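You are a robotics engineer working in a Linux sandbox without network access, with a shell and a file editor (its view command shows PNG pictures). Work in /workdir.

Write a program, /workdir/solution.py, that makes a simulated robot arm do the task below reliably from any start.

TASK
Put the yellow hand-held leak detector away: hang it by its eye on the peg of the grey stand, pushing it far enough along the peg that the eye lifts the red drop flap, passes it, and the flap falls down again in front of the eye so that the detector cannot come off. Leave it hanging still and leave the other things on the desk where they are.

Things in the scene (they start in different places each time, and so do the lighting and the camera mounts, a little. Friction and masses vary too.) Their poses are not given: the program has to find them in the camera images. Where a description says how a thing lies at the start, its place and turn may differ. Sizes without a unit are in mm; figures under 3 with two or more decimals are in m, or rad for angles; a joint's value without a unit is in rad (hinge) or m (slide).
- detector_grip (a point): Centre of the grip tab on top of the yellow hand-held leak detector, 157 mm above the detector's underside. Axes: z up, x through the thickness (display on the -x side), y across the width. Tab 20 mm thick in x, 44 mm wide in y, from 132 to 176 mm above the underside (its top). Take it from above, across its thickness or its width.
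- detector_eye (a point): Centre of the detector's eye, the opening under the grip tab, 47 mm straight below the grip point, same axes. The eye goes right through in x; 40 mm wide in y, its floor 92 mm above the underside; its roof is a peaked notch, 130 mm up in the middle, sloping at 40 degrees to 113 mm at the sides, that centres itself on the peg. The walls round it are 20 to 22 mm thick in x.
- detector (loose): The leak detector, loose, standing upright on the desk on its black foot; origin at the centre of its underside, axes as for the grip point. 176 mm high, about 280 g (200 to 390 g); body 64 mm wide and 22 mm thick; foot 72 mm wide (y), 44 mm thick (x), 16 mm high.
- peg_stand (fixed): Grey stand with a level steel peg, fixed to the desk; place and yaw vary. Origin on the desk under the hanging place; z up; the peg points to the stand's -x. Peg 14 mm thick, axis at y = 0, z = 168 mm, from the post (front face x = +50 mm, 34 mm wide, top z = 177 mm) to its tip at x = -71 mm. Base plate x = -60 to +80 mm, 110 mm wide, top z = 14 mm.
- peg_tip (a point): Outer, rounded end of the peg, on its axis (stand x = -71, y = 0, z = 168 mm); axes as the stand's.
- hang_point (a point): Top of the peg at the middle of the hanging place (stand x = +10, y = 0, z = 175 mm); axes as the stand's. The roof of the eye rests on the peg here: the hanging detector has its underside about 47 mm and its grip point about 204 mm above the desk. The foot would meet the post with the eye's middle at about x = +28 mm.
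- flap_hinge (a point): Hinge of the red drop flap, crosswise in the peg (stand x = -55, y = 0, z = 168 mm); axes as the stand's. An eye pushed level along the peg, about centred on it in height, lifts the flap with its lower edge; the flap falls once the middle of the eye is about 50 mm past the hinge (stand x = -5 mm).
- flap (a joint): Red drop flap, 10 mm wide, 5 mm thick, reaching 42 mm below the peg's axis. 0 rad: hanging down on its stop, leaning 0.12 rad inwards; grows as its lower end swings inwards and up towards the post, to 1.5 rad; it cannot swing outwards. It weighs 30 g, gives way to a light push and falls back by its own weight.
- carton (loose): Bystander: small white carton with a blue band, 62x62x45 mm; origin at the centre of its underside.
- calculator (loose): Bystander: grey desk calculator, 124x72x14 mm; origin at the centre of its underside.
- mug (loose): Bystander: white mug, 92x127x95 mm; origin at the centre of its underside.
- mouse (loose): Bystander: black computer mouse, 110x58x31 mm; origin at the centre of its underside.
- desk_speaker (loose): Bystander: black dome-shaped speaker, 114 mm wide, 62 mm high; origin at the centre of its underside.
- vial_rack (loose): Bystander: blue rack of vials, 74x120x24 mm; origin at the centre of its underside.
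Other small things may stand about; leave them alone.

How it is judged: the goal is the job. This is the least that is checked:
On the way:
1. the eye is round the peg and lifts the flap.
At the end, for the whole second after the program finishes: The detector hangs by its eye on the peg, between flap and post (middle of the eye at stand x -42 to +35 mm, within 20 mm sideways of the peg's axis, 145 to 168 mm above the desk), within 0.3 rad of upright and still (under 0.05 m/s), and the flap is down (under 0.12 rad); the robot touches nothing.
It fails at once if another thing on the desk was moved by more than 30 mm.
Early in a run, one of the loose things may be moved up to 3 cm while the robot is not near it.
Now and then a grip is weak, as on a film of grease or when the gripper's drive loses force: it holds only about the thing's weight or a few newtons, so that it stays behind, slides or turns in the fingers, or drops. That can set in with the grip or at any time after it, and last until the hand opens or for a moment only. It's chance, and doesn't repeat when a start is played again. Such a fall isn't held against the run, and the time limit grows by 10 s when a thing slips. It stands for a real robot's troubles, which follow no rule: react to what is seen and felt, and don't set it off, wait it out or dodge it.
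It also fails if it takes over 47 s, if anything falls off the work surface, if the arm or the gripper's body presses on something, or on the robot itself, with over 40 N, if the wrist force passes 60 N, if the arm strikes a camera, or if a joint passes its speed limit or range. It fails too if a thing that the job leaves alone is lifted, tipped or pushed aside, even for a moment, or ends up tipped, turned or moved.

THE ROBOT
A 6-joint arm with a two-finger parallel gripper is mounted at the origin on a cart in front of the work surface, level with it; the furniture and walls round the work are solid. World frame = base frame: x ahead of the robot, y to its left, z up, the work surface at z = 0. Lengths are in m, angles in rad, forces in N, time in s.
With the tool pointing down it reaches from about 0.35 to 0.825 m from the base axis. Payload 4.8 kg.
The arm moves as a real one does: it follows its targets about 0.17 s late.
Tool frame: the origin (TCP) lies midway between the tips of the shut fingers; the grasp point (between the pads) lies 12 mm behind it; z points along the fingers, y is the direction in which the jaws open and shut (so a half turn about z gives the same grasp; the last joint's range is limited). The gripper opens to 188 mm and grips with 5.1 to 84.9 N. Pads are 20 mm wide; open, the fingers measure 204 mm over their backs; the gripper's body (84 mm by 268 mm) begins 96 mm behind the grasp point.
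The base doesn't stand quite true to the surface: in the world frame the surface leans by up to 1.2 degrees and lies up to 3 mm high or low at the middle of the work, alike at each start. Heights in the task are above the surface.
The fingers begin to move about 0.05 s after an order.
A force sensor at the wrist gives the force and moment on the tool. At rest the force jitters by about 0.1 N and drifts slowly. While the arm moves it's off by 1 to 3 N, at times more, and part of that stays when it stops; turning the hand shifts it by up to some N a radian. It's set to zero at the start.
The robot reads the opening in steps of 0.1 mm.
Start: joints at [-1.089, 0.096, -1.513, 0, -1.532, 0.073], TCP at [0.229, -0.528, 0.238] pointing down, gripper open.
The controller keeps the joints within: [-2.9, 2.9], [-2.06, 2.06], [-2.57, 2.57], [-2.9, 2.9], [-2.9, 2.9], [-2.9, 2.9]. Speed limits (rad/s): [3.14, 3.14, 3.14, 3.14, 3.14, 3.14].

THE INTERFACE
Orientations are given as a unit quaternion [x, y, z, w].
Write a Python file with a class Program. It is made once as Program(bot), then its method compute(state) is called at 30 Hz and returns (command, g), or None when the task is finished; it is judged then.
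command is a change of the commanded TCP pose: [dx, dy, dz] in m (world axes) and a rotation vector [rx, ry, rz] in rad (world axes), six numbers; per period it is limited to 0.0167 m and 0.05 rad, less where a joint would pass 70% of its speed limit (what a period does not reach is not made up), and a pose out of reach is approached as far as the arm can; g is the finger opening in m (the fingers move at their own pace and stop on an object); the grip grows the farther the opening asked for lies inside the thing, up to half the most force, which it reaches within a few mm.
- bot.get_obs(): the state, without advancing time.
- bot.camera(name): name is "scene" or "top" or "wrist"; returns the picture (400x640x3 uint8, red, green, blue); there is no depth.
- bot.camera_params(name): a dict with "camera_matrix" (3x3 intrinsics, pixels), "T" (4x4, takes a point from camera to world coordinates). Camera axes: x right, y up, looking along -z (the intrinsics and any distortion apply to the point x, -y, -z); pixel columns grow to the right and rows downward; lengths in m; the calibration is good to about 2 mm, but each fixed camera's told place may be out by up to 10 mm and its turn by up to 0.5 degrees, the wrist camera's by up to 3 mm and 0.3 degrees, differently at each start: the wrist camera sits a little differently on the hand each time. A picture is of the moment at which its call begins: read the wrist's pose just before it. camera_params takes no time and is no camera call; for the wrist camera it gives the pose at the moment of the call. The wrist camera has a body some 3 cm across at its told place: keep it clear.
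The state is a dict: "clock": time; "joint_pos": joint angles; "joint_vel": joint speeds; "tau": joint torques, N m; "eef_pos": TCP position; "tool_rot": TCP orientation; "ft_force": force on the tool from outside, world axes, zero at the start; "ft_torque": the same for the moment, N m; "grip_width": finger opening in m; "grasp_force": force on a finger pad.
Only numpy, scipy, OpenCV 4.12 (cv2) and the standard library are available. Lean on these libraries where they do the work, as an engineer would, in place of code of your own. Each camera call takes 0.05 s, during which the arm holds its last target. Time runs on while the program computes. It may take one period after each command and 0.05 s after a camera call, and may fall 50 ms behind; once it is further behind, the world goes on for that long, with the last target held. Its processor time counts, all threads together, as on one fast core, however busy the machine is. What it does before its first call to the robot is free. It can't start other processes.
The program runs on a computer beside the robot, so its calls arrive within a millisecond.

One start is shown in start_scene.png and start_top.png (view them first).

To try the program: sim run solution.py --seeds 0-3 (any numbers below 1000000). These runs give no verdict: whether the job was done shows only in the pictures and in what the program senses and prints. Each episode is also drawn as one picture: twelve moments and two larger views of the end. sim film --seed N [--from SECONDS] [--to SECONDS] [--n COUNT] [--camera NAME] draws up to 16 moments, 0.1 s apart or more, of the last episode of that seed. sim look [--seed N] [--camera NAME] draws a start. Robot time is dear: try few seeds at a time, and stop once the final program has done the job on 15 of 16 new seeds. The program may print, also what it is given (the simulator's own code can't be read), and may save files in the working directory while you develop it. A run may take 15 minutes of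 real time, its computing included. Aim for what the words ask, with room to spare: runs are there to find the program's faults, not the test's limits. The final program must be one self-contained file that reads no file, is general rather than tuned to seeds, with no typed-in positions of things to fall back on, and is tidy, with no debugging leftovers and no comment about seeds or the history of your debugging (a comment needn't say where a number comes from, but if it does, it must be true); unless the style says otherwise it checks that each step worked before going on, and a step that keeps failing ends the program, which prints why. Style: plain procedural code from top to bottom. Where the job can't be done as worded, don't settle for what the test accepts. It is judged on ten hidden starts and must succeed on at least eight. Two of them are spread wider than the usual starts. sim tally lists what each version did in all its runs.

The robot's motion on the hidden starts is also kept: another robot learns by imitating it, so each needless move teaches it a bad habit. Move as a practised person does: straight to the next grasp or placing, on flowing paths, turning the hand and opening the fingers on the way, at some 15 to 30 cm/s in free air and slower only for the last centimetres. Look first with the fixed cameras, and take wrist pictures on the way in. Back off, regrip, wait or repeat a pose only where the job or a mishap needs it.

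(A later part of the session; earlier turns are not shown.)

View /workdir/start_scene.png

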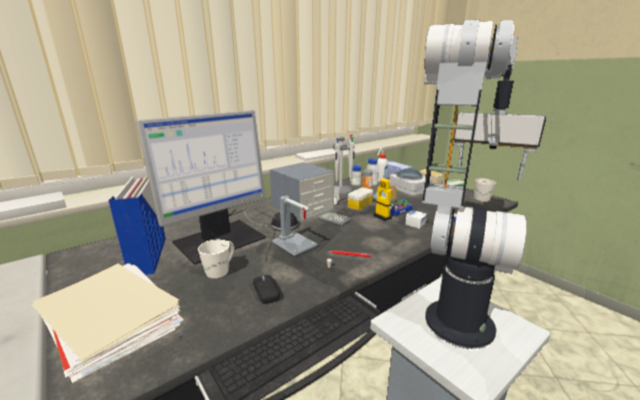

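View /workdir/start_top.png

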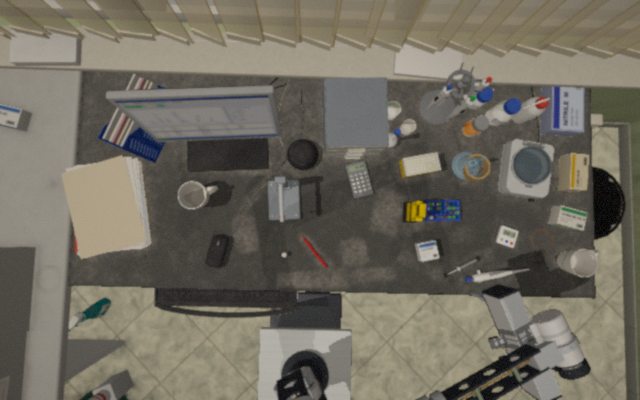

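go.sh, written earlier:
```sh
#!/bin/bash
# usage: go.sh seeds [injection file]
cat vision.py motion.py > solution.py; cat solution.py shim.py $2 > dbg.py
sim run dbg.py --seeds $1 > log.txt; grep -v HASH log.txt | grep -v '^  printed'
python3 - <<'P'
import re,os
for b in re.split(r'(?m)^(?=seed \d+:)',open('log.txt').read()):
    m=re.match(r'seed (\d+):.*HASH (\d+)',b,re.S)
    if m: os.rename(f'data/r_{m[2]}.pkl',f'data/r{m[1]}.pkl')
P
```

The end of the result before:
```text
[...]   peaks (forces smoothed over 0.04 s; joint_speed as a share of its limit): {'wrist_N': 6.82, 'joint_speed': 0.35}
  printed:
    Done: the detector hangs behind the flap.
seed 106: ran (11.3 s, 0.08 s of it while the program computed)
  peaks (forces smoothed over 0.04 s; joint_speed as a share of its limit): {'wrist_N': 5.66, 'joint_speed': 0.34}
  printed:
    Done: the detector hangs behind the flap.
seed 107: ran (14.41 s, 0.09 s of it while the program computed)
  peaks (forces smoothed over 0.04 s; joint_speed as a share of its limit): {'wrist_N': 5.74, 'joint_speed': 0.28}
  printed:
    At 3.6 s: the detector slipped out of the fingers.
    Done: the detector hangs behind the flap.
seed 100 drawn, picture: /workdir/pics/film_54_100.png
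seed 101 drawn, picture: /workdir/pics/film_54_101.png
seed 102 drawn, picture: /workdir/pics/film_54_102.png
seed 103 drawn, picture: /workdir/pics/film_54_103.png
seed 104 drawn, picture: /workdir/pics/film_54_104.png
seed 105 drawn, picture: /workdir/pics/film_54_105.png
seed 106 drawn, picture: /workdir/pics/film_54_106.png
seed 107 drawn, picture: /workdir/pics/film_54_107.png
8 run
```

```bash
cd /workdir; sim film --seed 101 --from 6.6 --to 8.1 --n 16 --camera wrist; sim film --seed 100 --from 2.9 --to 4.0 --n 12 --camera wrist; sim film --seed 104 --from 2.5 --to 3.6 --n 12 --camera wrist; sim film --seed 107 --from 2.7 --to 3.8 --n 12 --camera wrist; ls -t pics | head -4
```

View /workdir/pics/part_7_101.png

View /workdir/pics/part_8_100.png

View /workdir/pics/part_9_104.png

View /workdir/pics/part_10_107.png

```text
picture: /workdir/pics/part_7_101.png
picture: /workdir/pics/part_8_100.png
picture: /workdir/pics/part_9_104.png
picture: /workdir/pics/part_10_107.png
part_10_107.png
part_9_104.png
part_8_100.png
part_7_101.png
```

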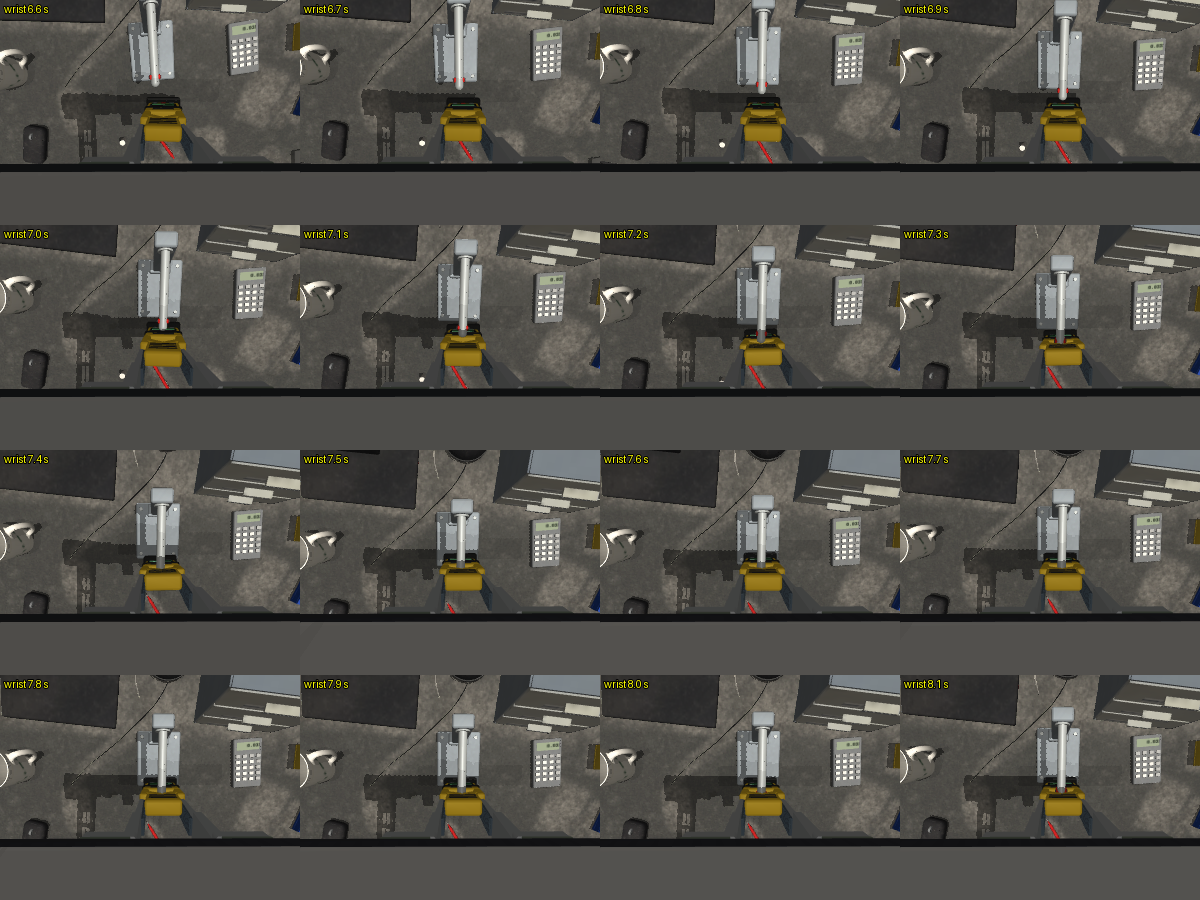

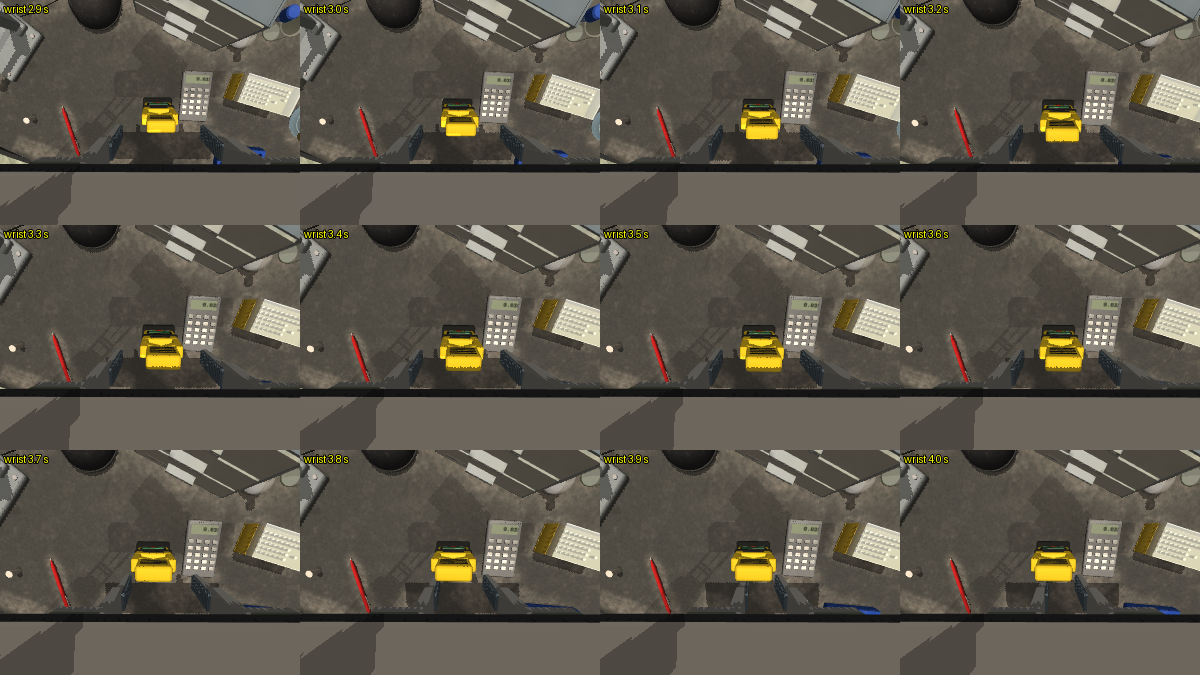

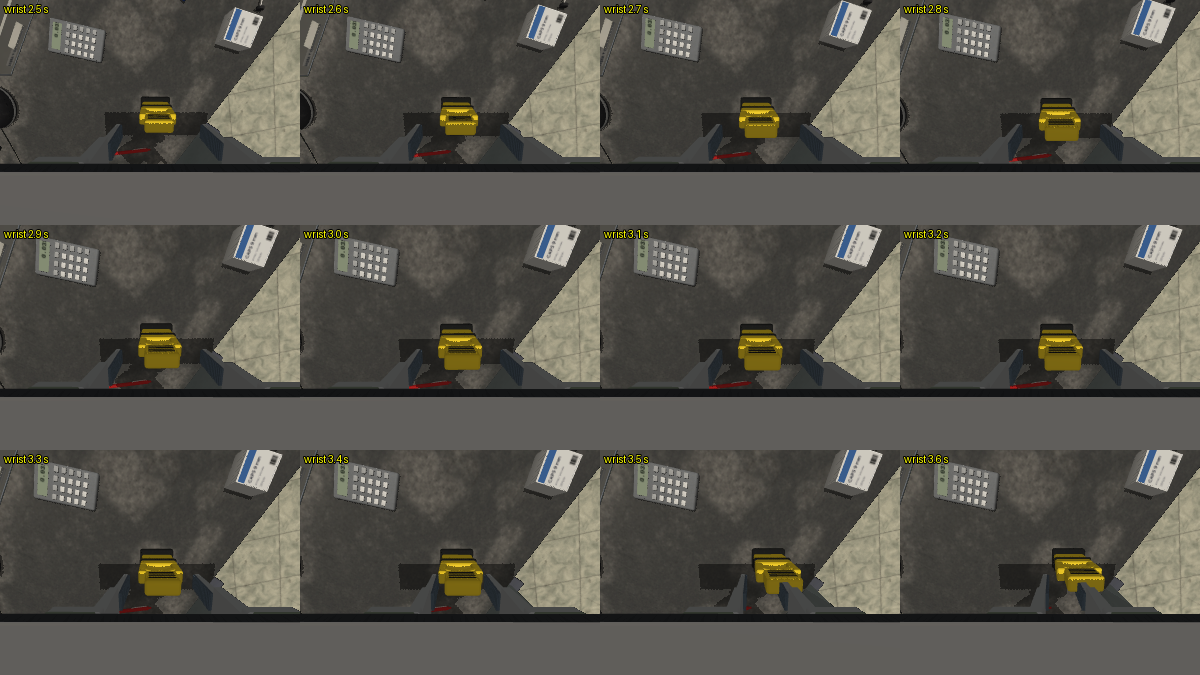

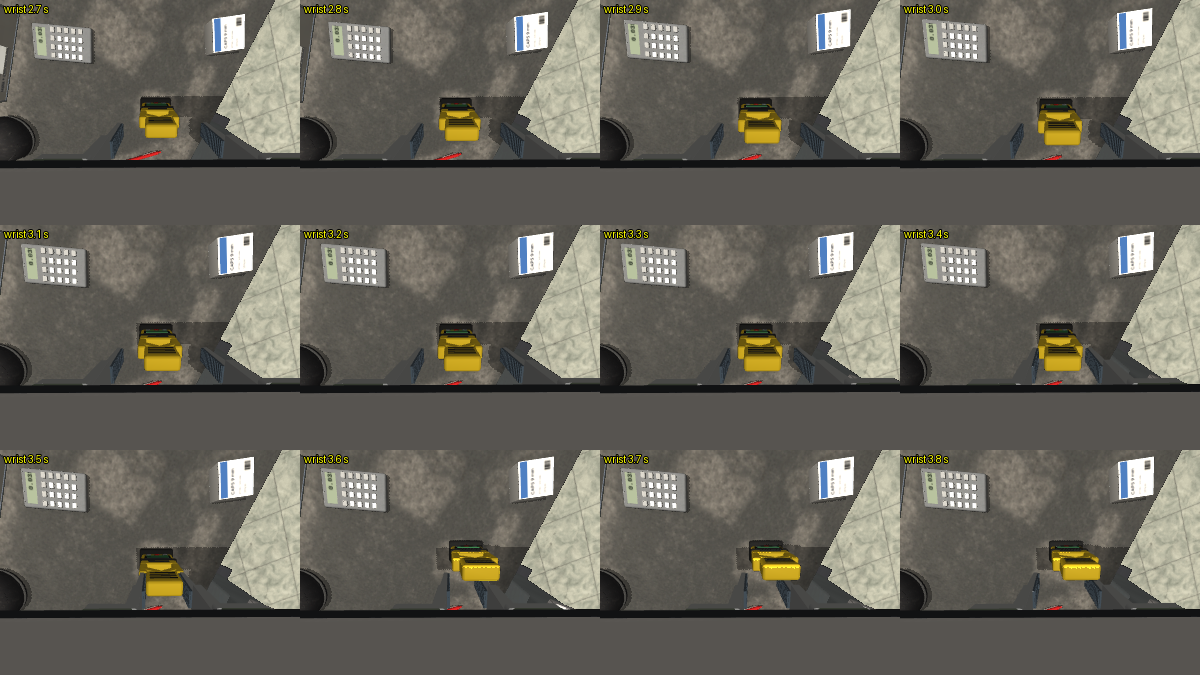

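```bash
cd /workdir; ./go.sh 101; python3 summ.py 101; python3 show.py 101 6.6 9.2 2 | cut -c1-200; python3 - <<'E'
from dev import *
for s in (0,1,2,3,4,5,6,7,8,9,101):
    try: P,F,L=loadr(s)
    except Exception: continue
    D=[(P[i][2]['clock'],p[:3,3]) for i,k,T,p,su in F if k=='D' and su and su>.7 and P[i][0]=='wrist' and np.linalg.norm(p[:3,3])>.3 and P[i][2]['clock']<4.5]
    print(s,[(round(b[0],2),((b[1]-a[1])*1000).round()) for a,b in zip(D,D[1:]) if np.linalg.norm(b[1]-a[1])>.008])
E
```

```text
seed 101: ran (16.68 s, 0.08 s of it while the program computed)
  peaks (forces smoothed over 0.04 s; joint_speed as a share of its limit): {'wrist_N': 19.23, 'joint_speed': 0.43}
    At 7.7 s: the hand or the detector bumped into something.
    Done: the detector hangs behind the flap.
seed 101 drawn, picture: /workdir/pics/film_55_101.png
1 run
101 t 15.3 held [ 0.8  0.  -2.8] [  0.1   1.1 -13. ] gf 41 y -3.0 0.2 z 167.6 170.9 dF [15.   3.1 13.7] rel [ 11.3   0.3 165.6] end [ 13.8  -0.1 162.1] up 0.06 flap 0.89 stand [638.  23.  -9.] [ 0.18  -0.015 -0.013]
6.62 thread/glide   [510.   3. 214.] err [-15.7  -8.9   4.1] F [-1.4 -0.2 -5.6] 45.2 41 eye [-131.2   -6.9  174.1] held [ 0.8  0.5 -2. ][-0.03  0.08 -0.02]
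6.73 thread/glide   [516.   7. 214.] err [-18.2  -6.3   4. ] F [-0.7  0.5 -4.5] 45.2 41 eye [-124.7   -3.   174.1] held [ 0.8  0.5 -1.9][-0.03  0.08 -0.02]
6.80 thread/glide   [520.   9. 213.] err [-20.9  -5.2   3.7] F [-1.   0.2 -4.9] 45.2 41 eye [-120.2   -1.5  173.8] held [ 0.8  0.5 -1.9][-0.03  0.08 -0.02]
6.92 thread/glide   [531.  13. 212.] err [-20.9  -3.5   2.5] F [ 0.3 -0.  -4.5] 45.2 41 eye [-109.     0.3  172.8] held [ 0.8  0.5 -1.9][-0.03  0.08 -0.02]
6.98 thread/glide   [536.  14. 211.] err [-23.7  -3.7   1.9] F [-0.4  0.5 -6.1] 45.2 41 eye [-103.4    0.6  172.1] held [ 0.8  0.5 -1.9][-0.03  0.08 -0.02]
7.10 thread/glide   [548.  16. 210.] err [-24.   -3.6   1.1] F [-4.5 -1.  -4.7] 45.2 41 eye [-91.1   1.  171.3] held [ 0.8  0.5 -1.9][-0.04  0.07 -0.02]
7.17 thread/glide   [554.  16. 209.] err [-27.5  -5.   -0.1] F [-4.5 -1.5 -8.2] 44.9 41 eye [-85.9   0.1 170. ] held [ 0.8  0.5 -1.9][-0.04  0.07 -0.02]
7.28 thread/glide   [569.  15. 208.] err [-25.4  -7.2  -1.5] F [-1.4 -1.9 -9.3] 44.2 42 eye [-74.6  -2.  168.6] held [ 0.8  0.5 -1.2][-0.02  0.14 -0.01]
7.35 thread/glide   [575.  17. 207.] err [-28.1  -7.   -2.1] F [ -3.8  -0.2 -11.3] 44.2 42 eye [-68.2  -1.6 168. ] held [ 0.8  0.5 -1.2][-0.02  0.14 -0.01]
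7.42 thread/glide/hold [582.  18. 207.] err [ 3.9  0.8 -0.2] F [ -5.9  -2.2 -14.2] 44.2 42 eye [-60.8  -1.4 167.6] held [ 0.8  0.5 -1.2][-0.02  0.14 -0.01]
7.48 thread/glide/hold [591.  20. 208.] err [13.4  2.7  0.3] F [  1.6   0.3 -15.5] 44.2 42 eye [-50.   -1.2 167.9] held [ 0.8  0.5 -1.2][-0.02  0.14 -0.01]
7.55 thread/glide/hold [592.  20. 208.] err [14.4  3.   0.3] F [  3.7  -0.9 -17.2] 44.1 42 eye [-48.1  -1.2 167.9] held [ 0.8  0.5 -1.2][-0.02  0.14 -0.01]
7.62 thread/glide/hold [586.  20. 207.] err [8.6 2.7 0.2] F [  1.1   0.4 -15. ] 44.1 42 eye [-53.8  -0.4 167.9] held [ 0.8  0.5 -1.2][-0.02  0.14 -0.01]
7.68 put_aside/set_down/lower/glide [580.  19. 207.] err [2.7 2.2 0.1] F [  0.1   0.3 -13.9] 44.1 42 eye [-60.3   0.2 167.8] held [ 0.8  0.5 -1.2][-0.02  0.14 -0.01]
7.80 put_aside/set_down/lower/glide [578.  19. 207.] err [4.  2.5 0.1] F [  1.7  -0.4 -15. ] 44.1 42 eye [-61.5   1.1 168.4] held [ 0.8  0.5 -1.5][-0.01  0.13 -0.01]
7.87 put_aside/set_down/lower/glide [578.  19. 207.] err [8.4 3.2 0.1] F [  2.   -0.1 -14.9] 44.1 42 eye [-61.4   1.1 168.4] held [ 0.8  0.5 -1.5][-0.01  0.13 -0.01]
7.98 put_aside/set_down/lower/glide [576.  19. 207.] err [15.1  4.1  0. ] F [  2.7   0.9 -17.5] 44.1 42 eye [-63.1   1.3 168.5] held [ 0.8  0.5 -1.5][-0.    0.13 -0.01]
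8.05 put_aside/set_down/lower/glide [573.  18. 207.] err [19.2  4.3  0. ] F [  1.7   0.5 -16.6] 44.1 42 eye [-66.4   1.  168.6] held [ 0.8  0.5 -1.5][-0.    0.13 -0.01]
8.17 put_aside/set_down/lower/glide [563.  16. 207.] err [19.7  4.   0. ] F [  2.3  -0.6 -19. ] 44.1 42 eye [-76.8   0.9 168.9] held [ 0.8  0.5 -1.6][-0.    0.12 -0.01]
8.23 put_aside/set_down/lower/glide [557.  15. 207.] err [22.1  4.2  0.1] F [  3.8   1.2 -15.9] 44.1 42 eye [-82.    0.8 169. ] held [ 0.8  0.5 -1.6][-0.    0.12 -0.01]
8.35 put_aside/set_down/lower/glide [543.  12. 212.] err [17.1  3.   4.5] F [ 0.2 -0.3 -4.5] 44.1 42 eye [-97.1   0.8 173.6] held [ 0.8  0.5 -1.5][-0.    0.13 -0.01]
8.42 put_aside/set_down/lower/glide [538.  11. 211.] err [16.3  4.1  6.8] F [ 1.8  0.9 -5.5] 44.1 42 eye [-102.5    0.9  173.3] held [ 0.8  0.5 -1.5][-0.    0.13 -0.01]
8.53 put_aside/set_down/lower/glide [527.   9. 209.] err [ 7.9  6.9 14.3] F [-1.7 -0.4 -5.2] 44.1 42 eye [-113.2    0.6  171.6] held [ 0.9  0.5 -1.5][-0.    0.13 -0.01]
8.60 put_aside/set_down/lower/glide [523.   8. 207.] err [ 3.4  9.5 21.1] F [-1.3  0.5 -3.7] 44.1 42 eye [-116.9    0.1  169.5] held [ 0.9  0.5 -1.5][-0.    0.13 -0.01]
8.72 put_aside/set_down/lower/glide [520.   5. 197.] err [-1.5 10.1 21.8] F [ 0.8  0.2 -6.4] 44.1 42 eye [-120.6   -2.4  159.6] held [ 0.8  0.5 -1.6][-0.    0.13 -0.01]
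8.78 put_aside/set_down/lower/glide [519.   2. 192.] err [-2.9  7.9 21.2] F [-2.5 -0.2 -4.7] 44.1 42 eye [-122.3   -5.   154.6] held [ 0.8  0.5 -1.6][-0.    0.13 -0.01]
8.90 put_aside/set_down/lower/glide [522.  -4. 181.] err [-0.6  2.6 15.1] F [-0.1  0.3 -7.3] 44.1 42 eye [-121.1  -10.6  143.9] held [ 0.8  0.5 -1.6][-0.    0.13 -0.01]
8.97 put_aside/set_down/lower/glide [521.  -6. 176.] err [-1.2 -0.3 13.8] F [-0.6 -3.3 -5.6] 44.2 42 eye [-122.4  -13.1  138.6] held [ 0.8  0.5 -1.6][-0.    0.13 -0.01]
9.08 put_aside/set_down/lower/glide [522.  -6. 169.] err [-0.2 -0.1 12.2] F [ 0.7 -0.7 -5.2] 44.1 42 eye [-121.3  -13.1  131.7] held [ 0.8  0.5 -1.7][-0.    0.13 -0.01]
9.15 put_aside/set_down/lower/glide [522.  -6. 165.] err [-0.6 -0.2 12.6] F [-0.5  0.3 -5.1] 44.1 42 eye [-121.7  -13.   128.3] held [ 0.8  0.5 -1.7][-0.    0.13 -0.01]
support [(6.7, 'D', 0.84), (6.7, 'S', 0.81), (6.8, 'D', 0.85), (6.8, 'S', 0.81), (7.0, 'D', 0.84), (7.0, 'S', 0.85), (7.2, 'D', 0.78), (7.2, 'S', 0.81), (7.7, 'D', 0.78), (7.7, 'S', 0.85), (7.9, 'D', 
0 [(3.36, array([  3., -17.,  -0.]))]
1 [(2.62, array([ 24., -11.,   0.]))]
2 []
3 []
4 [(2.99, array([18., -9.,  0.]))]
5 []
6 [(3.73, array([27., -8.,  3.]))]
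7 [(3.18, array([-14.,  -8.,   1.]))]
8 []
9 []
101 []
```

```bash
cd /workdir; python3 - <<'E'
from dev import *; import solution as V
for s in (101,0,1,2,3,4,5,6,7,8,9):
    try: P,F,L=loadr(s)
    except Exception: continue
    D=[(i,T,p,su) for i,k,T,p,su in F if k=='D' and su and P[i][0]=='wrist']
    for n,(a,b) in enumerate(zip(D,D[1:])):
        if np.linalg.norm(a[2][:3,3])>.25 and np.linalg.norm(b[2][:3,3])<.03 and a[2][2,2]>.9:
            i,T,p,su=b; st=P[i][2]; g=np.linalg.inv(V.tool_pose(st))@a[2]
            if g[0,0]<0: g=g@V.make_pose([0,0,0],V.turn('z',np.pi))
            v=V.View(*P[i][1])._replace(T=T)
            c=np.diag(np.square([.005,.003,.0015,.04,.05,.05])); e,s1=V.fit_detector(v,V.Estimate(g,c),c)
            c2=V.spread(.02,.02,.1,.1); e2,s2=V.fit_detector(v,V.Estimate(e.pose,c2),c*.1)
            H=[x[2] for x in D[n+1:n+22] if np.linalg.norm(x[2][:3,3])<.03]
            print(s,'%.1f'%st['clock'],'guess',(g[:3,3]*1e3).round(1),'old',(p[:3,3]*1e3).round(1),round(su,2),'new',(e.pose[:3,3]*1e3).round(1),R.from_matrix(V.DOWN@e.pose[:3,:3]).as_rotvec().round(2),round(s1,2),'free',(e2.pose[:3,3]*1e3).round(1),'slid %.1f'%(1e3*max(np.linalg.norm(V.apply(h,V.EYE)-V.apply(p,V.EYE)) for h in H)))
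E
python3 show.py 101 9.3 16 8 | cut -c1-200
```

View /workdir/pics/W.png

```text
101 3.5 guess [  0.4  -2.8 -11.9] old [ 0.8  0.  -2.8] 0.9 new [  4.5   1.1 -11.7] [-0.03  0.08 -0.02] 0.9 free [  8.9   1.5 -22.2] slid 3.5
101 11.2 guess [  0.1  -0.9 -11.7] old [  0.1   0.6 -13.3] 0.76 new [ -0.5   1.  -11.9] [0.02 0.1  0.01] 0.81 free [  4.6   1.5 -23.8] slid 0.4
0 4.3 guess [  1.4  -0.2 -11.6] old [  0.8   1.3 -10.9] 0.92 new [  0.9   1.5 -11.2] [ 0.   -0.02  0.  ] 0.89 free [-0.3  1.6 -8.5] slid 7.1
0 19.0 guess [  0.2   0.2 -11.6] old [ -0.2   1.4 -10.8] 0.98 new [ -0.3   1.5 -11.1] [ 0.01 -0.02 -0.01] 0.98 free [-1.4  1.5 -8.6] slid 0.5
1 3.7 guess [ -0.3  -0.1 -11.2] old [ -0.8  -0.9 -10.3] 0.98 new [ -1.9  -1.6 -11.1] [ 0.02  0.1  -0.01] 0.8 free [-2.6 -1.5 -9.6] slid 22.0
1 18.5 guess [ -0.2   0.7 -11.1] old [-0.9 -0.7 -9.4] 0.98 new [ -1.6  -1.3 -10.9] [ 0.01  0.1  -0.01] 0.82 free [ -1.6  -1.4 -10.9] slid 0.5
2 3.9 guess [  0.2   0.2 -11.3] old [-0.4  1.2 -9.6] 1.0 new [ -1.1   1.1 -11.2] [ 0.03  0.09 -0.01] 0.84 free [  5.3   1.8 -25.8] slid 6.1
2 17.0 guess [  0.6   2.2 -11.5] old [  0.1   1.5 -10.2] 0.94 new [ -0.7   1.2 -11.6] [ 0.02  0.08 -0.01] 0.8 free [  5.4   1.8 -25.5] slid 1.3
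3 3.6 guess [  0.5  -0.2 -11.6] old [ -0.1   0.5 -10.4] 1.0 new [  0.2   0.6 -11.1] [ 0.02 -0.01 -0.  ] 0.98 free [-1.1  0.6 -8. ] slid 3.5
3 23.4 guess [  1.7   0.8 -11.6] old [  1.2   0.8 -10.4] 0.97 new [  1.5   0.8 -11.1] [ 0.   -0.02 -0.01] 0.95 free [-0.4  0.7 -6.6] slid 0.9
4 4.0 guess [  1.5  -1.  -11.3] old [  1.    0.6 -10.9] 0.97 new [  1.    0.9 -10.9] [ 0.   -0.01  0.01] 0.94 free [-0.1  0.9 -8.5] slid 23.5
4 8.3 guess [  0.3   0.4 -11.7] old [ -0.2   0.9 -10.4] 0.97 new [  0.2   1.  -11.2] [-0.01 -0.01 -0.  ] 0.95 free [-1.2  0.9 -8. ] slid 0.5
5 2.8 guess [  0.8   0.1 -11.5] old [-0.2  1.3 -9.3] 0.97 new [  0.4   1.5 -10.9] [ 0.02 -0.01 -0.  ] 0.97 free [-1.2  1.5 -7.1] slid 4.5
6 6.1 guess [  0.3  -0.1 -11.2] old [ -0.2   1.4 -10.1] 0.97 new [ -0.    1.7 -10.7] [ 0.02 -0.01 -0.  ] 0.95 free [-1.2  1.7 -7.9] slid 4.6
7 3.9 guess [ -0.9  -0.5 -12. ] old [-1.7  0.  -9.2] 0.94 new [ -0.7   0.1 -11.4] [-0.01 -0.01  0.  ] 0.94 free [-2.3  0.2 -7.8] slid 2.3
8 4.0 guess [  0.3  -0.3 -11.7] old [ -0.5  -0.2 -10. ] 0.98 new [  0.   -0.1 -11.2] [ 0.01 -0.01 -0.  ] 0.98 free [-1.1 -0.1 -8.7] slid 2.5
9 3.7 guess [  0.5   0.4 -11.6] old [  0.2   1.9 -11.1] 0.95 new [  0.2   2.1 -11.3] [ 0.02 -0.02 -0.  ] 0.95 free [-0.5  2.2 -9.7] slid 2.3
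9.58 put_aside/open_fingers/hold [522.  -7. 149.] err [ 0.4 -0.9 -1.2] F [ 0.5 -3.2  0.8] 55.6 0 eye  held 
9.95 look_again/picture_at_rest/hold [521.  -5. 148.] err [-1.2  1.7 -1.6] F [-0.2 -0.2 -0.5] 90.3 0 eye  held 
10.27 grasp/close_on/glide [521.  -6. 149.] err [-0.9  0.8 -0.5] F [-0.1 -0.1 -1.4] 90.4 0 eye  held 
10.63 grasp/close_on/glide [524.  -9. 148.] err [-2.9  5.2  6.9] F [-0.7 -0.1 -1.9] 105.9 0 eye  held 
11.00 grasp/close_on/hold [528. -14. 142.] err [ 0.8 -0.7  1. ] F [-0.2 -0.4 -1.6] 87.4 0 eye  held 
11.32 thread/glide   [527. -14. 142.] err [-0.  -0.6 -5.4] F [-0.4  0.2 -0.9] 43.8 42 eye [-121.   -21.2  117.2] held [  0.1   0.6 -13.3][0.01 0.1  0.01]
11.68 thread/glide   [527. -14. 163.] err [  0.6  -1.3 -24.7] F [-0.7 -0.7 -4.1] 43.8 42 eye [-120.8  -20.7  138.5] held [  0.1   0.9 -13.4][0.02 0.1  0.01]
12.05 thread/glide   [521.  -0. 197.] err [-3.8 -7.9  3.1] F [-0.1  0.  -3.2] 43.8 42 eye [-122.3   -7.3  173.1] held [  0.1   1.1 -13.3][0.02 0.1  0.01]
12.42 thread/glide   [534.  11. 194.] err [-22.3  -2.4  -0. ] F [ 0.2  0.6 -6.1] 43.8 42 eye [-107.1    1.7  170.3] held [  0.1   1.1 -13.3][0.02 0.1  0.01]
12.78 thread/glide   [574.  14. 195.] err [-24.8  -6.3   0.2] F [ 0.6  0.5 -5.3] 43.8 42 eye [-67.5  -1.7 170.6] held [  0.1   1.1 -13.4][0.02 0.11 0.  ]
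13.15 thread/glide   [616.  21. 195.] err [-18.3  -5.5   0. ] F [ 0.4 -0.7 -5.8] 43.8 42 eye [-24.1  -2.2 170.2] held [  0.1   1.1 -13.2][0.02 0.1  0.  ]
13.52 thread/glide   [642.  28. 195.] err [-6.4 -1.1  0.1] F [-0.4 -0.8 -4.9] 43.8 42 eye [  3.5   0.1 170.2] held [  0.1   1.1 -13. ][0.02 0.1  0.  ]
13.88 rest_on_peg/lower/glide [648.  30. 194.] err [-1.2  0.5  6.7] F [-0.7 -0.2 -5.5] 43.8 42 eye [  9.    0.6 169.3] held [  0.1   1.1 -13.1][0.02 0.1  0.  ]
14.20 open_fingers/hold [650.  29. 190.] err [ 0.3  0.2 -0.3] F [-1.  -2.5  2.8] 44.6 0 eye  held 
14.52 withdraw/glide [649.  30. 190.] err [ -1.5   0.6 -18.2] F [-0.6  0.4 -2.5] 88.3 0 eye  held 
14.88 withdraw/glide [650.  30. 225.] err [ -0.6   0.7 -30.5] F [-0.2  0.9 -2.5] 88.8 0 eye  held 
15.25 withdraw/glide [650.  30. 262.] err [-0.3  0.7 -1.4] F [-0.7 -0.2 -1.4] 88.8 0 eye  held 
support [(9.4, 'D', 0.86), (9.4, 'S', 0.88), (10.3, 'D', 0.85), (10.3, 'D', 0.26), (10.3, 'D', 0.17), (10.4, 'D', 0.86), (10.4, 'S', 0.88), (10.6, 'D', 0.71), (10.6, 'S', 0.88), (10.8, 'D', 0.66), (10
```

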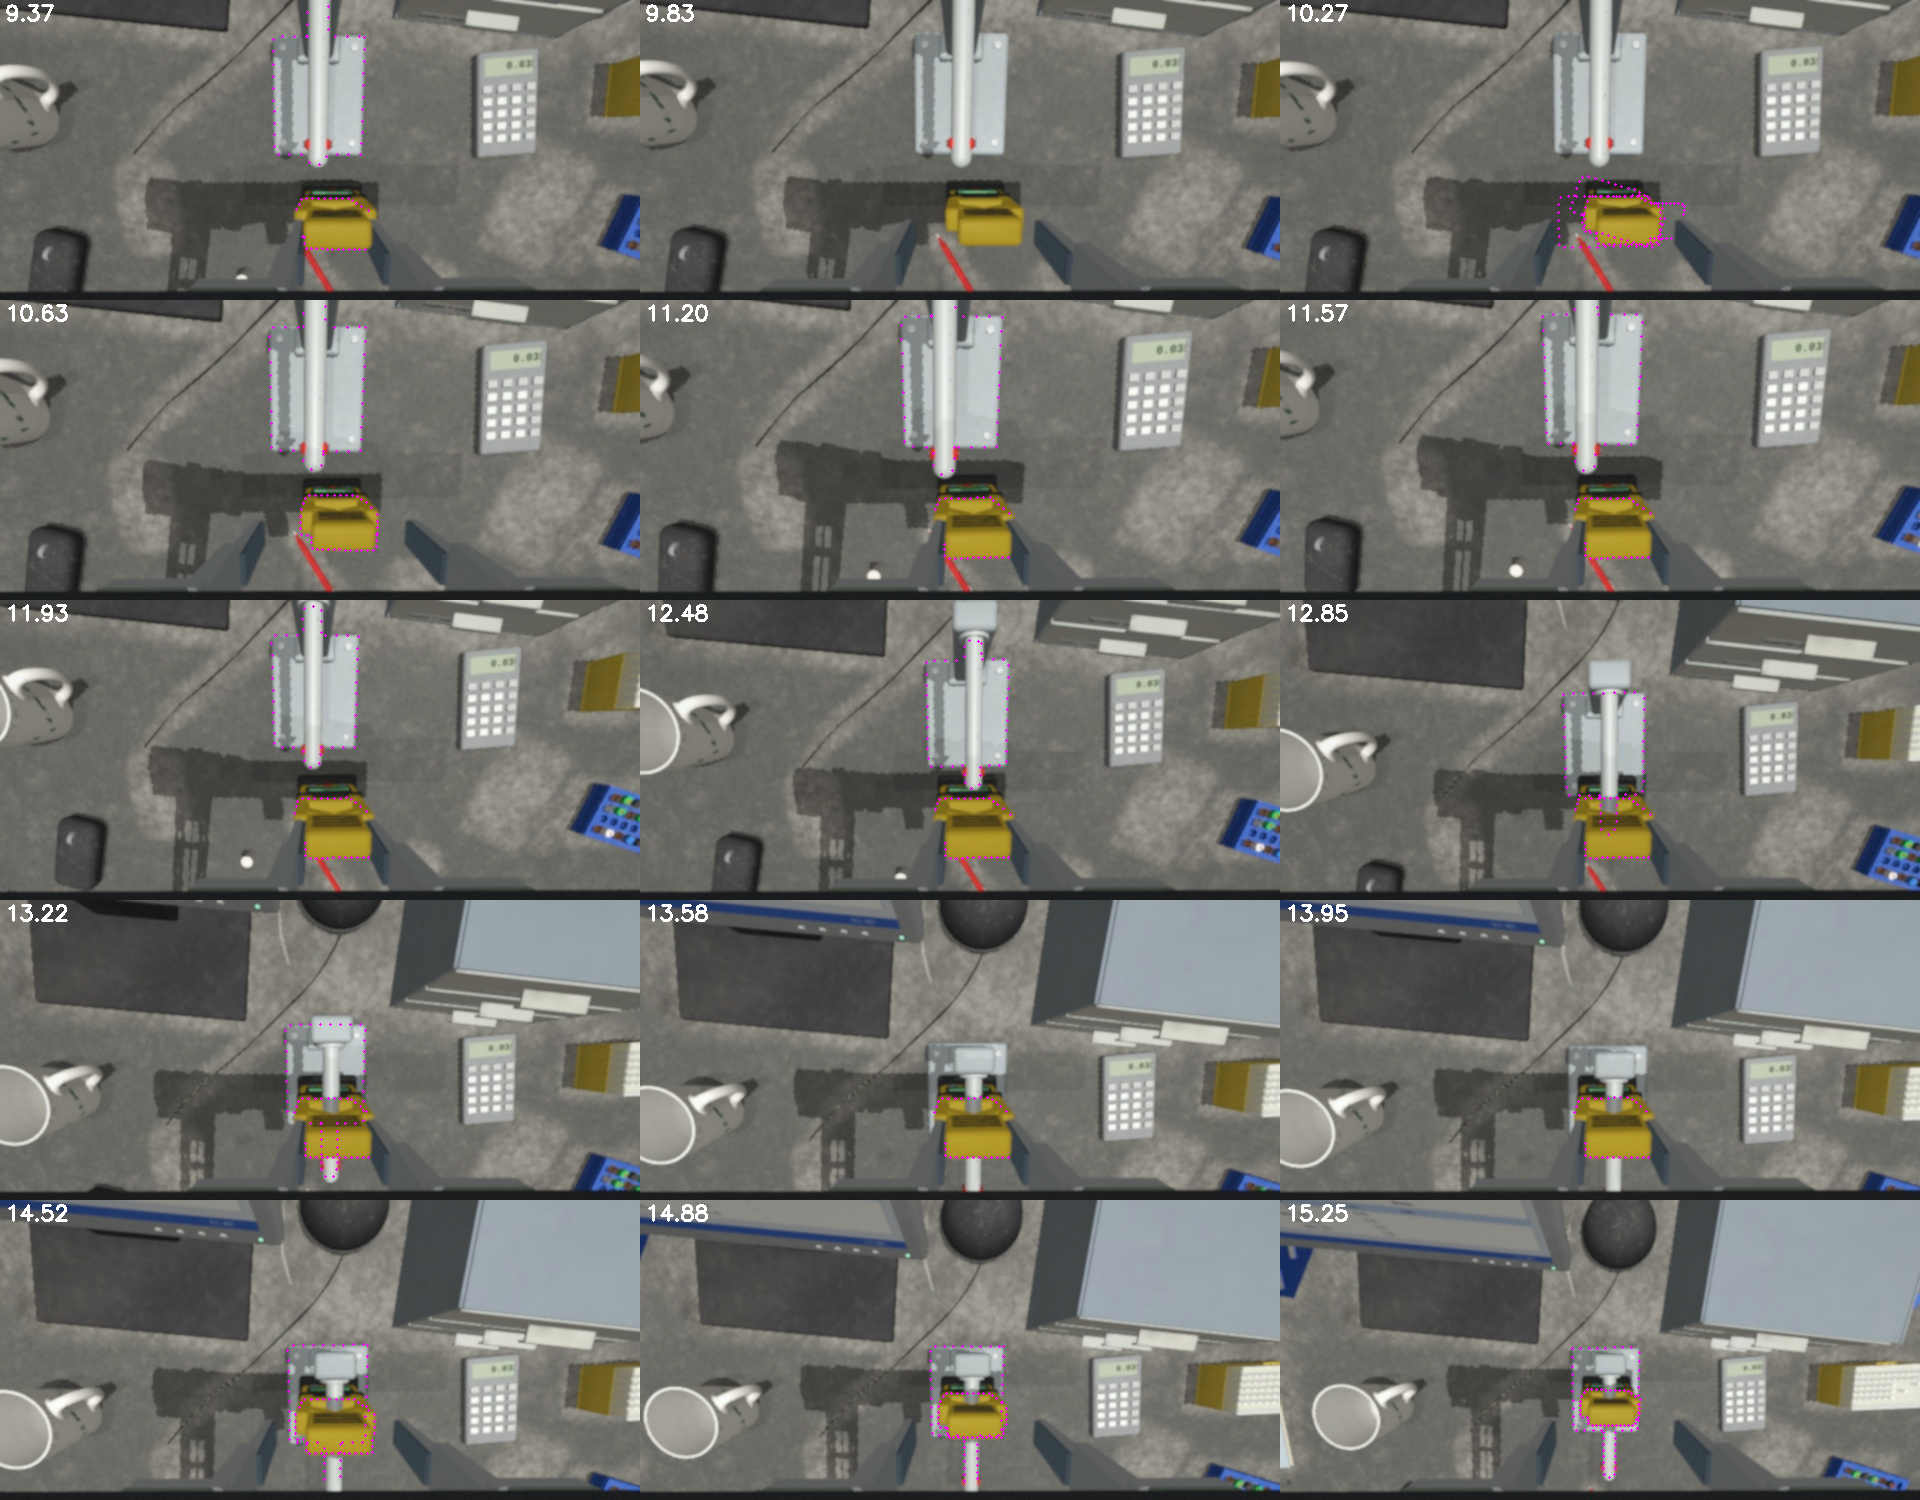

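```bash
cd /workdir; python3 - <<'E'
from dev import *; import solution as V
P,F,L=loadr(3)
n=0
for i,k,T,p,su in F:
    if k=='D' and su and su>.9 and abs(p[2,2])<.3 and p[2,3]<.05 and np.linalg.norm(p[:3,3])>.25 and .06<P[i][2]['eef_pos'][2]<.2:
        v=V.View(*P[i][1]); z=np.arange(-.150,-.05,.0005); x=.011*np.sign(p[2,0])
        pts=np.array([[[x,y,zz] for zz in z] for y in(-.028,.028)]); y=V.sample(V.yellowness(v.image).astype(np.float32),V.project(v,V.apply(p,pts))).mean(0)
        g=np.gradient(y); m=z>-.12
        print(round(z[np.argmax(g*~m)]+.157,4),round(z[np.argmin(g*m)]+.157,4),round(z[np.argmax(g*m)]+.157,4)); n+=1
        if n>7:break
E
python3 - <<'E'
s=open('/workdir/vision.py').read()
def rep(a,b):
    global s
    assert s.count(a)==1,(s.count(a),a); s=s.replace(a,b)
rep('''DETECTOR = [TAB, BODY]
''','''DETECTOR = [TAB, BODY]
ABOVE_BAND = box((-0.011, 0.011), (-0.032, 0.032), (BANDTOP, -0.025))   # a black band runs round the body
BELOW_BAND = box((-0.011, 0.011), (-0.032, 0.032), (-0.143, BANDBOT))
DETECTOR_LAYERS = [[TAB, ABOVE_BAND], [BELOW_BAND]]
''')
rep("STAND = [peg_shape(), PLATE]","STAND_LAYERS = [[peg_shape(), PLATE]]")
rep("picture, 20, STAND, prior","picture, 20, STAND_LAYERS, prior")
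rep('''def outline(view, parts, pose, covers=()):
    """Points on the visible outline of convex parts, their outward normals in the picture,
    and the share of the outline that is in sight."""
    clouds = [apply(pose, part) for part in parts]
''','''def outline(view, layers, pose, covers=()):
    """Points on the visible outline of layers of convex parts (upper layer first), their outward
    normals in the picture, and the share of the outline that is in sight."""
    clouds = [apply(pose, part) for layer in layers for part in layer]
    depths = [depth for depth, layer in enumerate(layers) for _ in layer]
''')
rep('''        for polygon in polygons[:i] + polygons[i + 1:]:
            keep &= ~inside(polygon, pixel)
''','''        for j, polygon in enumerate(polygons):
            if j != i and depths[j] <= depths[i]:
                keep &= ~inside(polygon, pixel)
''')
s=s.replace("contrast, parts, prior","contrast, layers, prior").replace("outline(view, parts, pose","outline(view, layers, pose").replace("Fit parts that","Fit shapes that")
rep('''def fit_detector(view, prior, search, gap=9):
    picture = cv2.morphologyEx(yellowness(view.image), cv2.MORPH_CLOSE, np.ones((gap, gap), np.uint8))
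    return fit_outline(view, picture.astype(np.float32), 30, DETECTOR, prior, search)
''','''def fit_detector(view, prior, search):
    return fit_outline(view, yellowness(view.image).astype(np.float32), 30, DETECTOR_LAYERS, prior, search)
''')
rep(", gap=3)",")")
open('/workdir/vision_new.py','w').write(s)
E
```

```text
0.01 0.0585 0.0665
0.0095 0.059 0.067
0.009 0.058 0.065
0.01 0.0575 0.066
0.015 0.063 0.0705
0.014 0.064 0.071
0.014 0.063 0.0715
0.014 0.063 0.0715
```

```bash
cd /workdir; sed -i 's/BANDTOP/-0.085/; s/BANDBOT/-0.093/' vision_new.py; cat vision_new.py motion.py > vn.py; cat > t3.py <<'E'
from dev import *; import vn as V
I=[]
for s in (101,0,1,2,3,4,5,6,7,8,9):
    try: P,F,L=loadr(s)
    except Exception: continue
    D=[(i,T,p,su) for i,k,T,p,su in F if k=='D' and su and P[i][0]=='wrist']
    # approach
    top,sc=V.View(*P[0][1]),V.View(*P[1][1]); E=V.find_detector(top,sc); out=[]
    for i,(nm,v,st) in enumerate(P):
        if nm!='wrist':continue
        if st['grip_width']<.09: break
        pr=V.Estimate(E.pose,E.cov+V.spread(.01,3e-4,.005,.08)); e,su=V.fit_detector(V.View(*v),pr,pr.cov)
        if su is not None: out.append(round(float(su),2))
        if su and su>.65: E=e
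    print(s,out,(E.pose[:3,3]*1e3).round(1),R.from_matrix(E.pose[:3,:3]).as_euler('zyx').round(3))
    for n,(a,b) in enumerate(zip(D,D[1:])):
        if np.linalg.norm(a[2][:3,3])>.25 and np.linalg.norm(b[2][:3,3])<.03 and a[2][2,2]>.9:
            i,T,p,su=b; st=P[i][2]; g=np.linalg.inv(V.tool_pose(st))@(E.pose if st['clock']<4.5 and s!=6 else a[2])
            if g[0,0]<0: g=g@V.make_pose([0,0,0],V.turn('z',np.pi))
            v=V.View(*P[i][1])._replace(T=T)
            c=np.diag(np.square([.005,.003,.0015,.04,.04,.05])); e,s1=V.fit_detector(v,V.Estimate(g,c),c)
            c2=V.spread(.02,.02,.1,.1); e2,s2=V.fit_detector(v,V.Estimate(e.pose,c2),c*.1)
            h=e.pose;sl=[];ss=[];pi=[]
            for x in D[n+2:n+25]:
                if np.linalg.norm(x[2][:3,3])>.03 or P[x[0]][2]['grasp_force']<30: break
                gg=h.copy();gg[0,3]=e.pose[0,3];f,su2=V.fit_detector(V.View(*P[x[0]][1])._replace(T=x[1]),V.Estimate(gg,V.GRIPPED),V.GRIPPED);h=f.pose
                sl.append(np.linalg.norm(V.apply(h,V.EYE)-V.apply(e.pose,V.EYE)));ss.append(su2)
            print('   %.1f'%st['clock'],'guess',(g[:3,3]*1e3).round(1),'new',(e.pose[:3,3]*1e3).round(1),R.from_matrix(V.DOWN@e.pose[:3,:3]).as_rotvec().round(2),round(s1,2),'free',(e2.pose[:3,3]*1e3).round(1),'end',(h[:3,3]*1e3).round(1),'slid %.1f minsup %.2f'%(1e3*max(sl+[0]),min(ss+[1])))
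            I.append(draw(V,v,V.DETECTOR_LAYERS,e.pose,3,(110,110)) if 0 else None)
            pts=V.outline(v,V.DETECTOR_LAYERS,e.pose)[0]; im=cv2.resize(v.image[165:275,280:390],None,fx=3,fy=3)
            for u in V.project(v,pts): cv2.circle(im,tuple(np.int32((u-[280,165]+.5)*3)),1,(255,0,255),-1)
            I[-1]=im
sheet(I,6)
E
python3 t3.py
```

View /workdir/pics/W.png

```text
101 [0.61, 0.83, 0.79, 0.84, 0.86, 0.8, 0.72, 0.74] [ 467.6 -194.7  153.2] [ 1.222 -0.018  0.003]
   3.5 guess [  0.4  -2.8 -12.4] new [  5.    1.2 -12.6] [-0.04  0.08 -0.02] 0.69 free [ 10.9   1.7 -26.9] end [  5.    1.3 -10.2] slid 2.5 minsup 0.58
   11.2 guess [  0.1  -0.9 -11.7] new [ -0.6   1.8 -11.8] [-0.05  0.1   0.03] 0.62 free [  4.5   1.8 -23.3] end [-0.7  1.1 -8.1] slid 6.9 minsup 0.57
0 [0.89, 0.9, 0.92, 0.94, 0.97, 0.92, 0.99, 1.0, 0.79, 0.83, 0.84, 0.81, 0.78, 0.8, 0.76] [ 497.3 -180.9  152.7] [ 0.41  -0.01  -0.006]
   4.3 guess [  1.4  -0.3 -11.5] new [  0.8   1.6 -11.2] [ 0.   -0.01  0.  ] 0.73 free [ 0.   1.6 -9.4] end [  0.7   1.6 -10.7] slid 0.6 minsup 0.72
   19.0 guess [  0.2   0.2 -11.6] new [ -0.3   1.5 -11.1] [ 0.   -0.02 -0.01] 0.74 free [-1.3  1.6 -9. ] end [ -0.4   1.6 -10.1] slid 1.2 minsup 0.71
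1 [0.92, 0.9, 0.92, 0.95, 0.96, 0.96, 0.94, 1.0, 0.77, 0.76, 0.77, 0.76, 0.79, 0.74] [ 452.3 -247.6  151.4] [ 0.686 -0.007 -0.013]
   3.7 guess [ -0.2  -0.1 -11.5] new [ -0.6  -1.2 -11.1] [-0.02 -0.01  0.  ] 0.74 free [-1.6 -1.1 -8.8] end [ -0.7  -1.3 -10.7] slid 0.7 minsup 0.67
   18.5 guess [ -0.2   0.7 -11.1] new [ -0.5  -1.1 -10.3] [-0.02 -0.    0.  ] 0.75 free [-2.1 -0.9 -6.6] end [ -0.7  -1.3 -10. ] slid 0.6 minsup 0.68
2 [0.63, 0.65, 0.68, 0.74, 0.73, 0.8, 0.82, 0.83, 0.8, 0.74, 0.8] [ 509.  -131.3  150.7] [ 2.461 -0.008 -0.011]
   3.9 guess [  0.1   0.2 -11.3] new [ -0.    1.3 -10.7] [ 0.   -0.02 -0.  ] 0.69 free [-1.9  1.3 -6.4] end [ -0.2   1.3 -10.4] slid 0.9 minsup 0.69
   17.0 guess [  0.6   2.2 -11.5] new [  0.3   1.4 -11. ] [-0.   -0.02  0.  ] 0.68 free [-1.2  1.4 -7.4] end [ 0.2  1.5 -9.7] slid 1.5 minsup 0.68
3 [0.98, 1.0, 1.0, 0.99, 0.98, 1.0, 0.97] [ 505.9 -185.7  153.1] [ 1.554 -0.017 -0.008]
   3.6 guess [ -0.   -0.1 -10.9] new [ -0.2   0.6 -10.4] [ 0.02 -0.01  0.  ] 0.99 free [-1.1  0.6 -8.1] end [-0.3  0.5 -9.9] slid 0.6 minsup 0.89
   23.4 guess [  1.7   0.8 -11.6] new [  1.4   0.8 -11. ] [ 0.   -0.02 -0.01] 0.96 free [-0.6  0.7 -6.1] end [  1.3   0.8 -10.2] slid 1.1 minsup 0.84
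4 [0.81, 0.87, 0.87, 0.8, 0.85, 0.77, 0.76, 0.78, 0.99, 0.78, 0.98, 0.95, 0.95, 0.93, 0.92, 0.92] [ 580.8 -179.7  147.6] [ 0.466 -0.015 -0.005]
   4.0 guess [  1.3  -0.9 -10.6] new [  0.7   0.9 -10.4] [-0.   -0.01  0.  ] 0.95 free [ 0.3  0.9 -9.4] end [  0.7   0.9 -10.4] slid 0.5 minsup 0.96
   8.3 guess [  0.3   0.4 -11.7] new [  0.1   1.  -11.1] [-0.01 -0.01 -0.  ] 0.97 free [-1.2  0.9 -7.9] end [ -0.    1.1 -10.5] slid 0.8 minsup 0.82
5 [0.84, 0.99, 0.98, 0.95, 0.95, 0.92] [ 368.7 -324.8  149. ] [ 1.451 -0.015 -0.009]
   2.8 guess [  0.6   0.1 -11.1] new [  0.3   1.5 -10.5] [ 0.02 -0.01 -0.  ] 0.96 free [-0.8  1.5 -8. ] end [ 0.1  1.6 -9.9] slid 0.7 minsup 0.81
6 [0.91, 0.95, 0.99, 0.99, 0.99, 0.97, 0.94, 0.94] [ 451.  -296.1  153.9] [ 1.95  -0.016 -0.007]
   6.1 guess [  0.3  -0.1 -11.2] new [  0.    1.7 -10.7] [ 0.02 -0.01  0.  ] 0.96 free [-1.   1.7 -8.3] end [-0.1  1.8 -8.2] slid 2.8 minsup 0.81
7 [0.93, 0.89, 0.9, 0.92, 0.94, 0.97, 1.0, 0.99, 0.79, 0.81, 0.82, 0.71, 0.77] [ 462.9 -145.4  149.9] [ 0.387 -0.011 -0.011]
   3.9 guess [ -1.3  -0.4 -11.3] new [ -1.1   0.1 -10.7] [-0.01 -0.01  0.01] 0.74 free [-2.2  0.1 -8.1] end [ -1.3   0.1 -10.2] slid 0.6 minsup 0.71
8 [0.91, 0.96, 0.96, 0.97, 0.99, 0.99, 0.95, 0.93, 0.92] [ 641.8 -245.4  153. ] [ 1.482 -0.015 -0.013]
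   4.0 guess [ -0.2  -0.2 -10.7] new [ -0.3  -0.2 -10.4] [ 0.01 -0.01 -0.  ] 0.96 free [-0.8 -0.2 -9.2] end [ -0.5  -0.1 -10. ] slid 0.6 minsup 0.83
9 [0.9, 0.9, 0.86, 0.82, 0.96, 0.89, 0.87, 0.97, 0.96, 0.93, 0.95] [ 512.5 -221.2  152.4] [ 2.01  -0.017 -0.011]
   3.7 guess [  0.6   0.4 -11.7] new [  0.3   2.1 -11.4] [ 0.02 -0.02 -0.  ] 0.96 free [ -0.3   2.1 -10. ] end [  0.1   2.2 -11.2] slid 0.3 minsup 0.80
```

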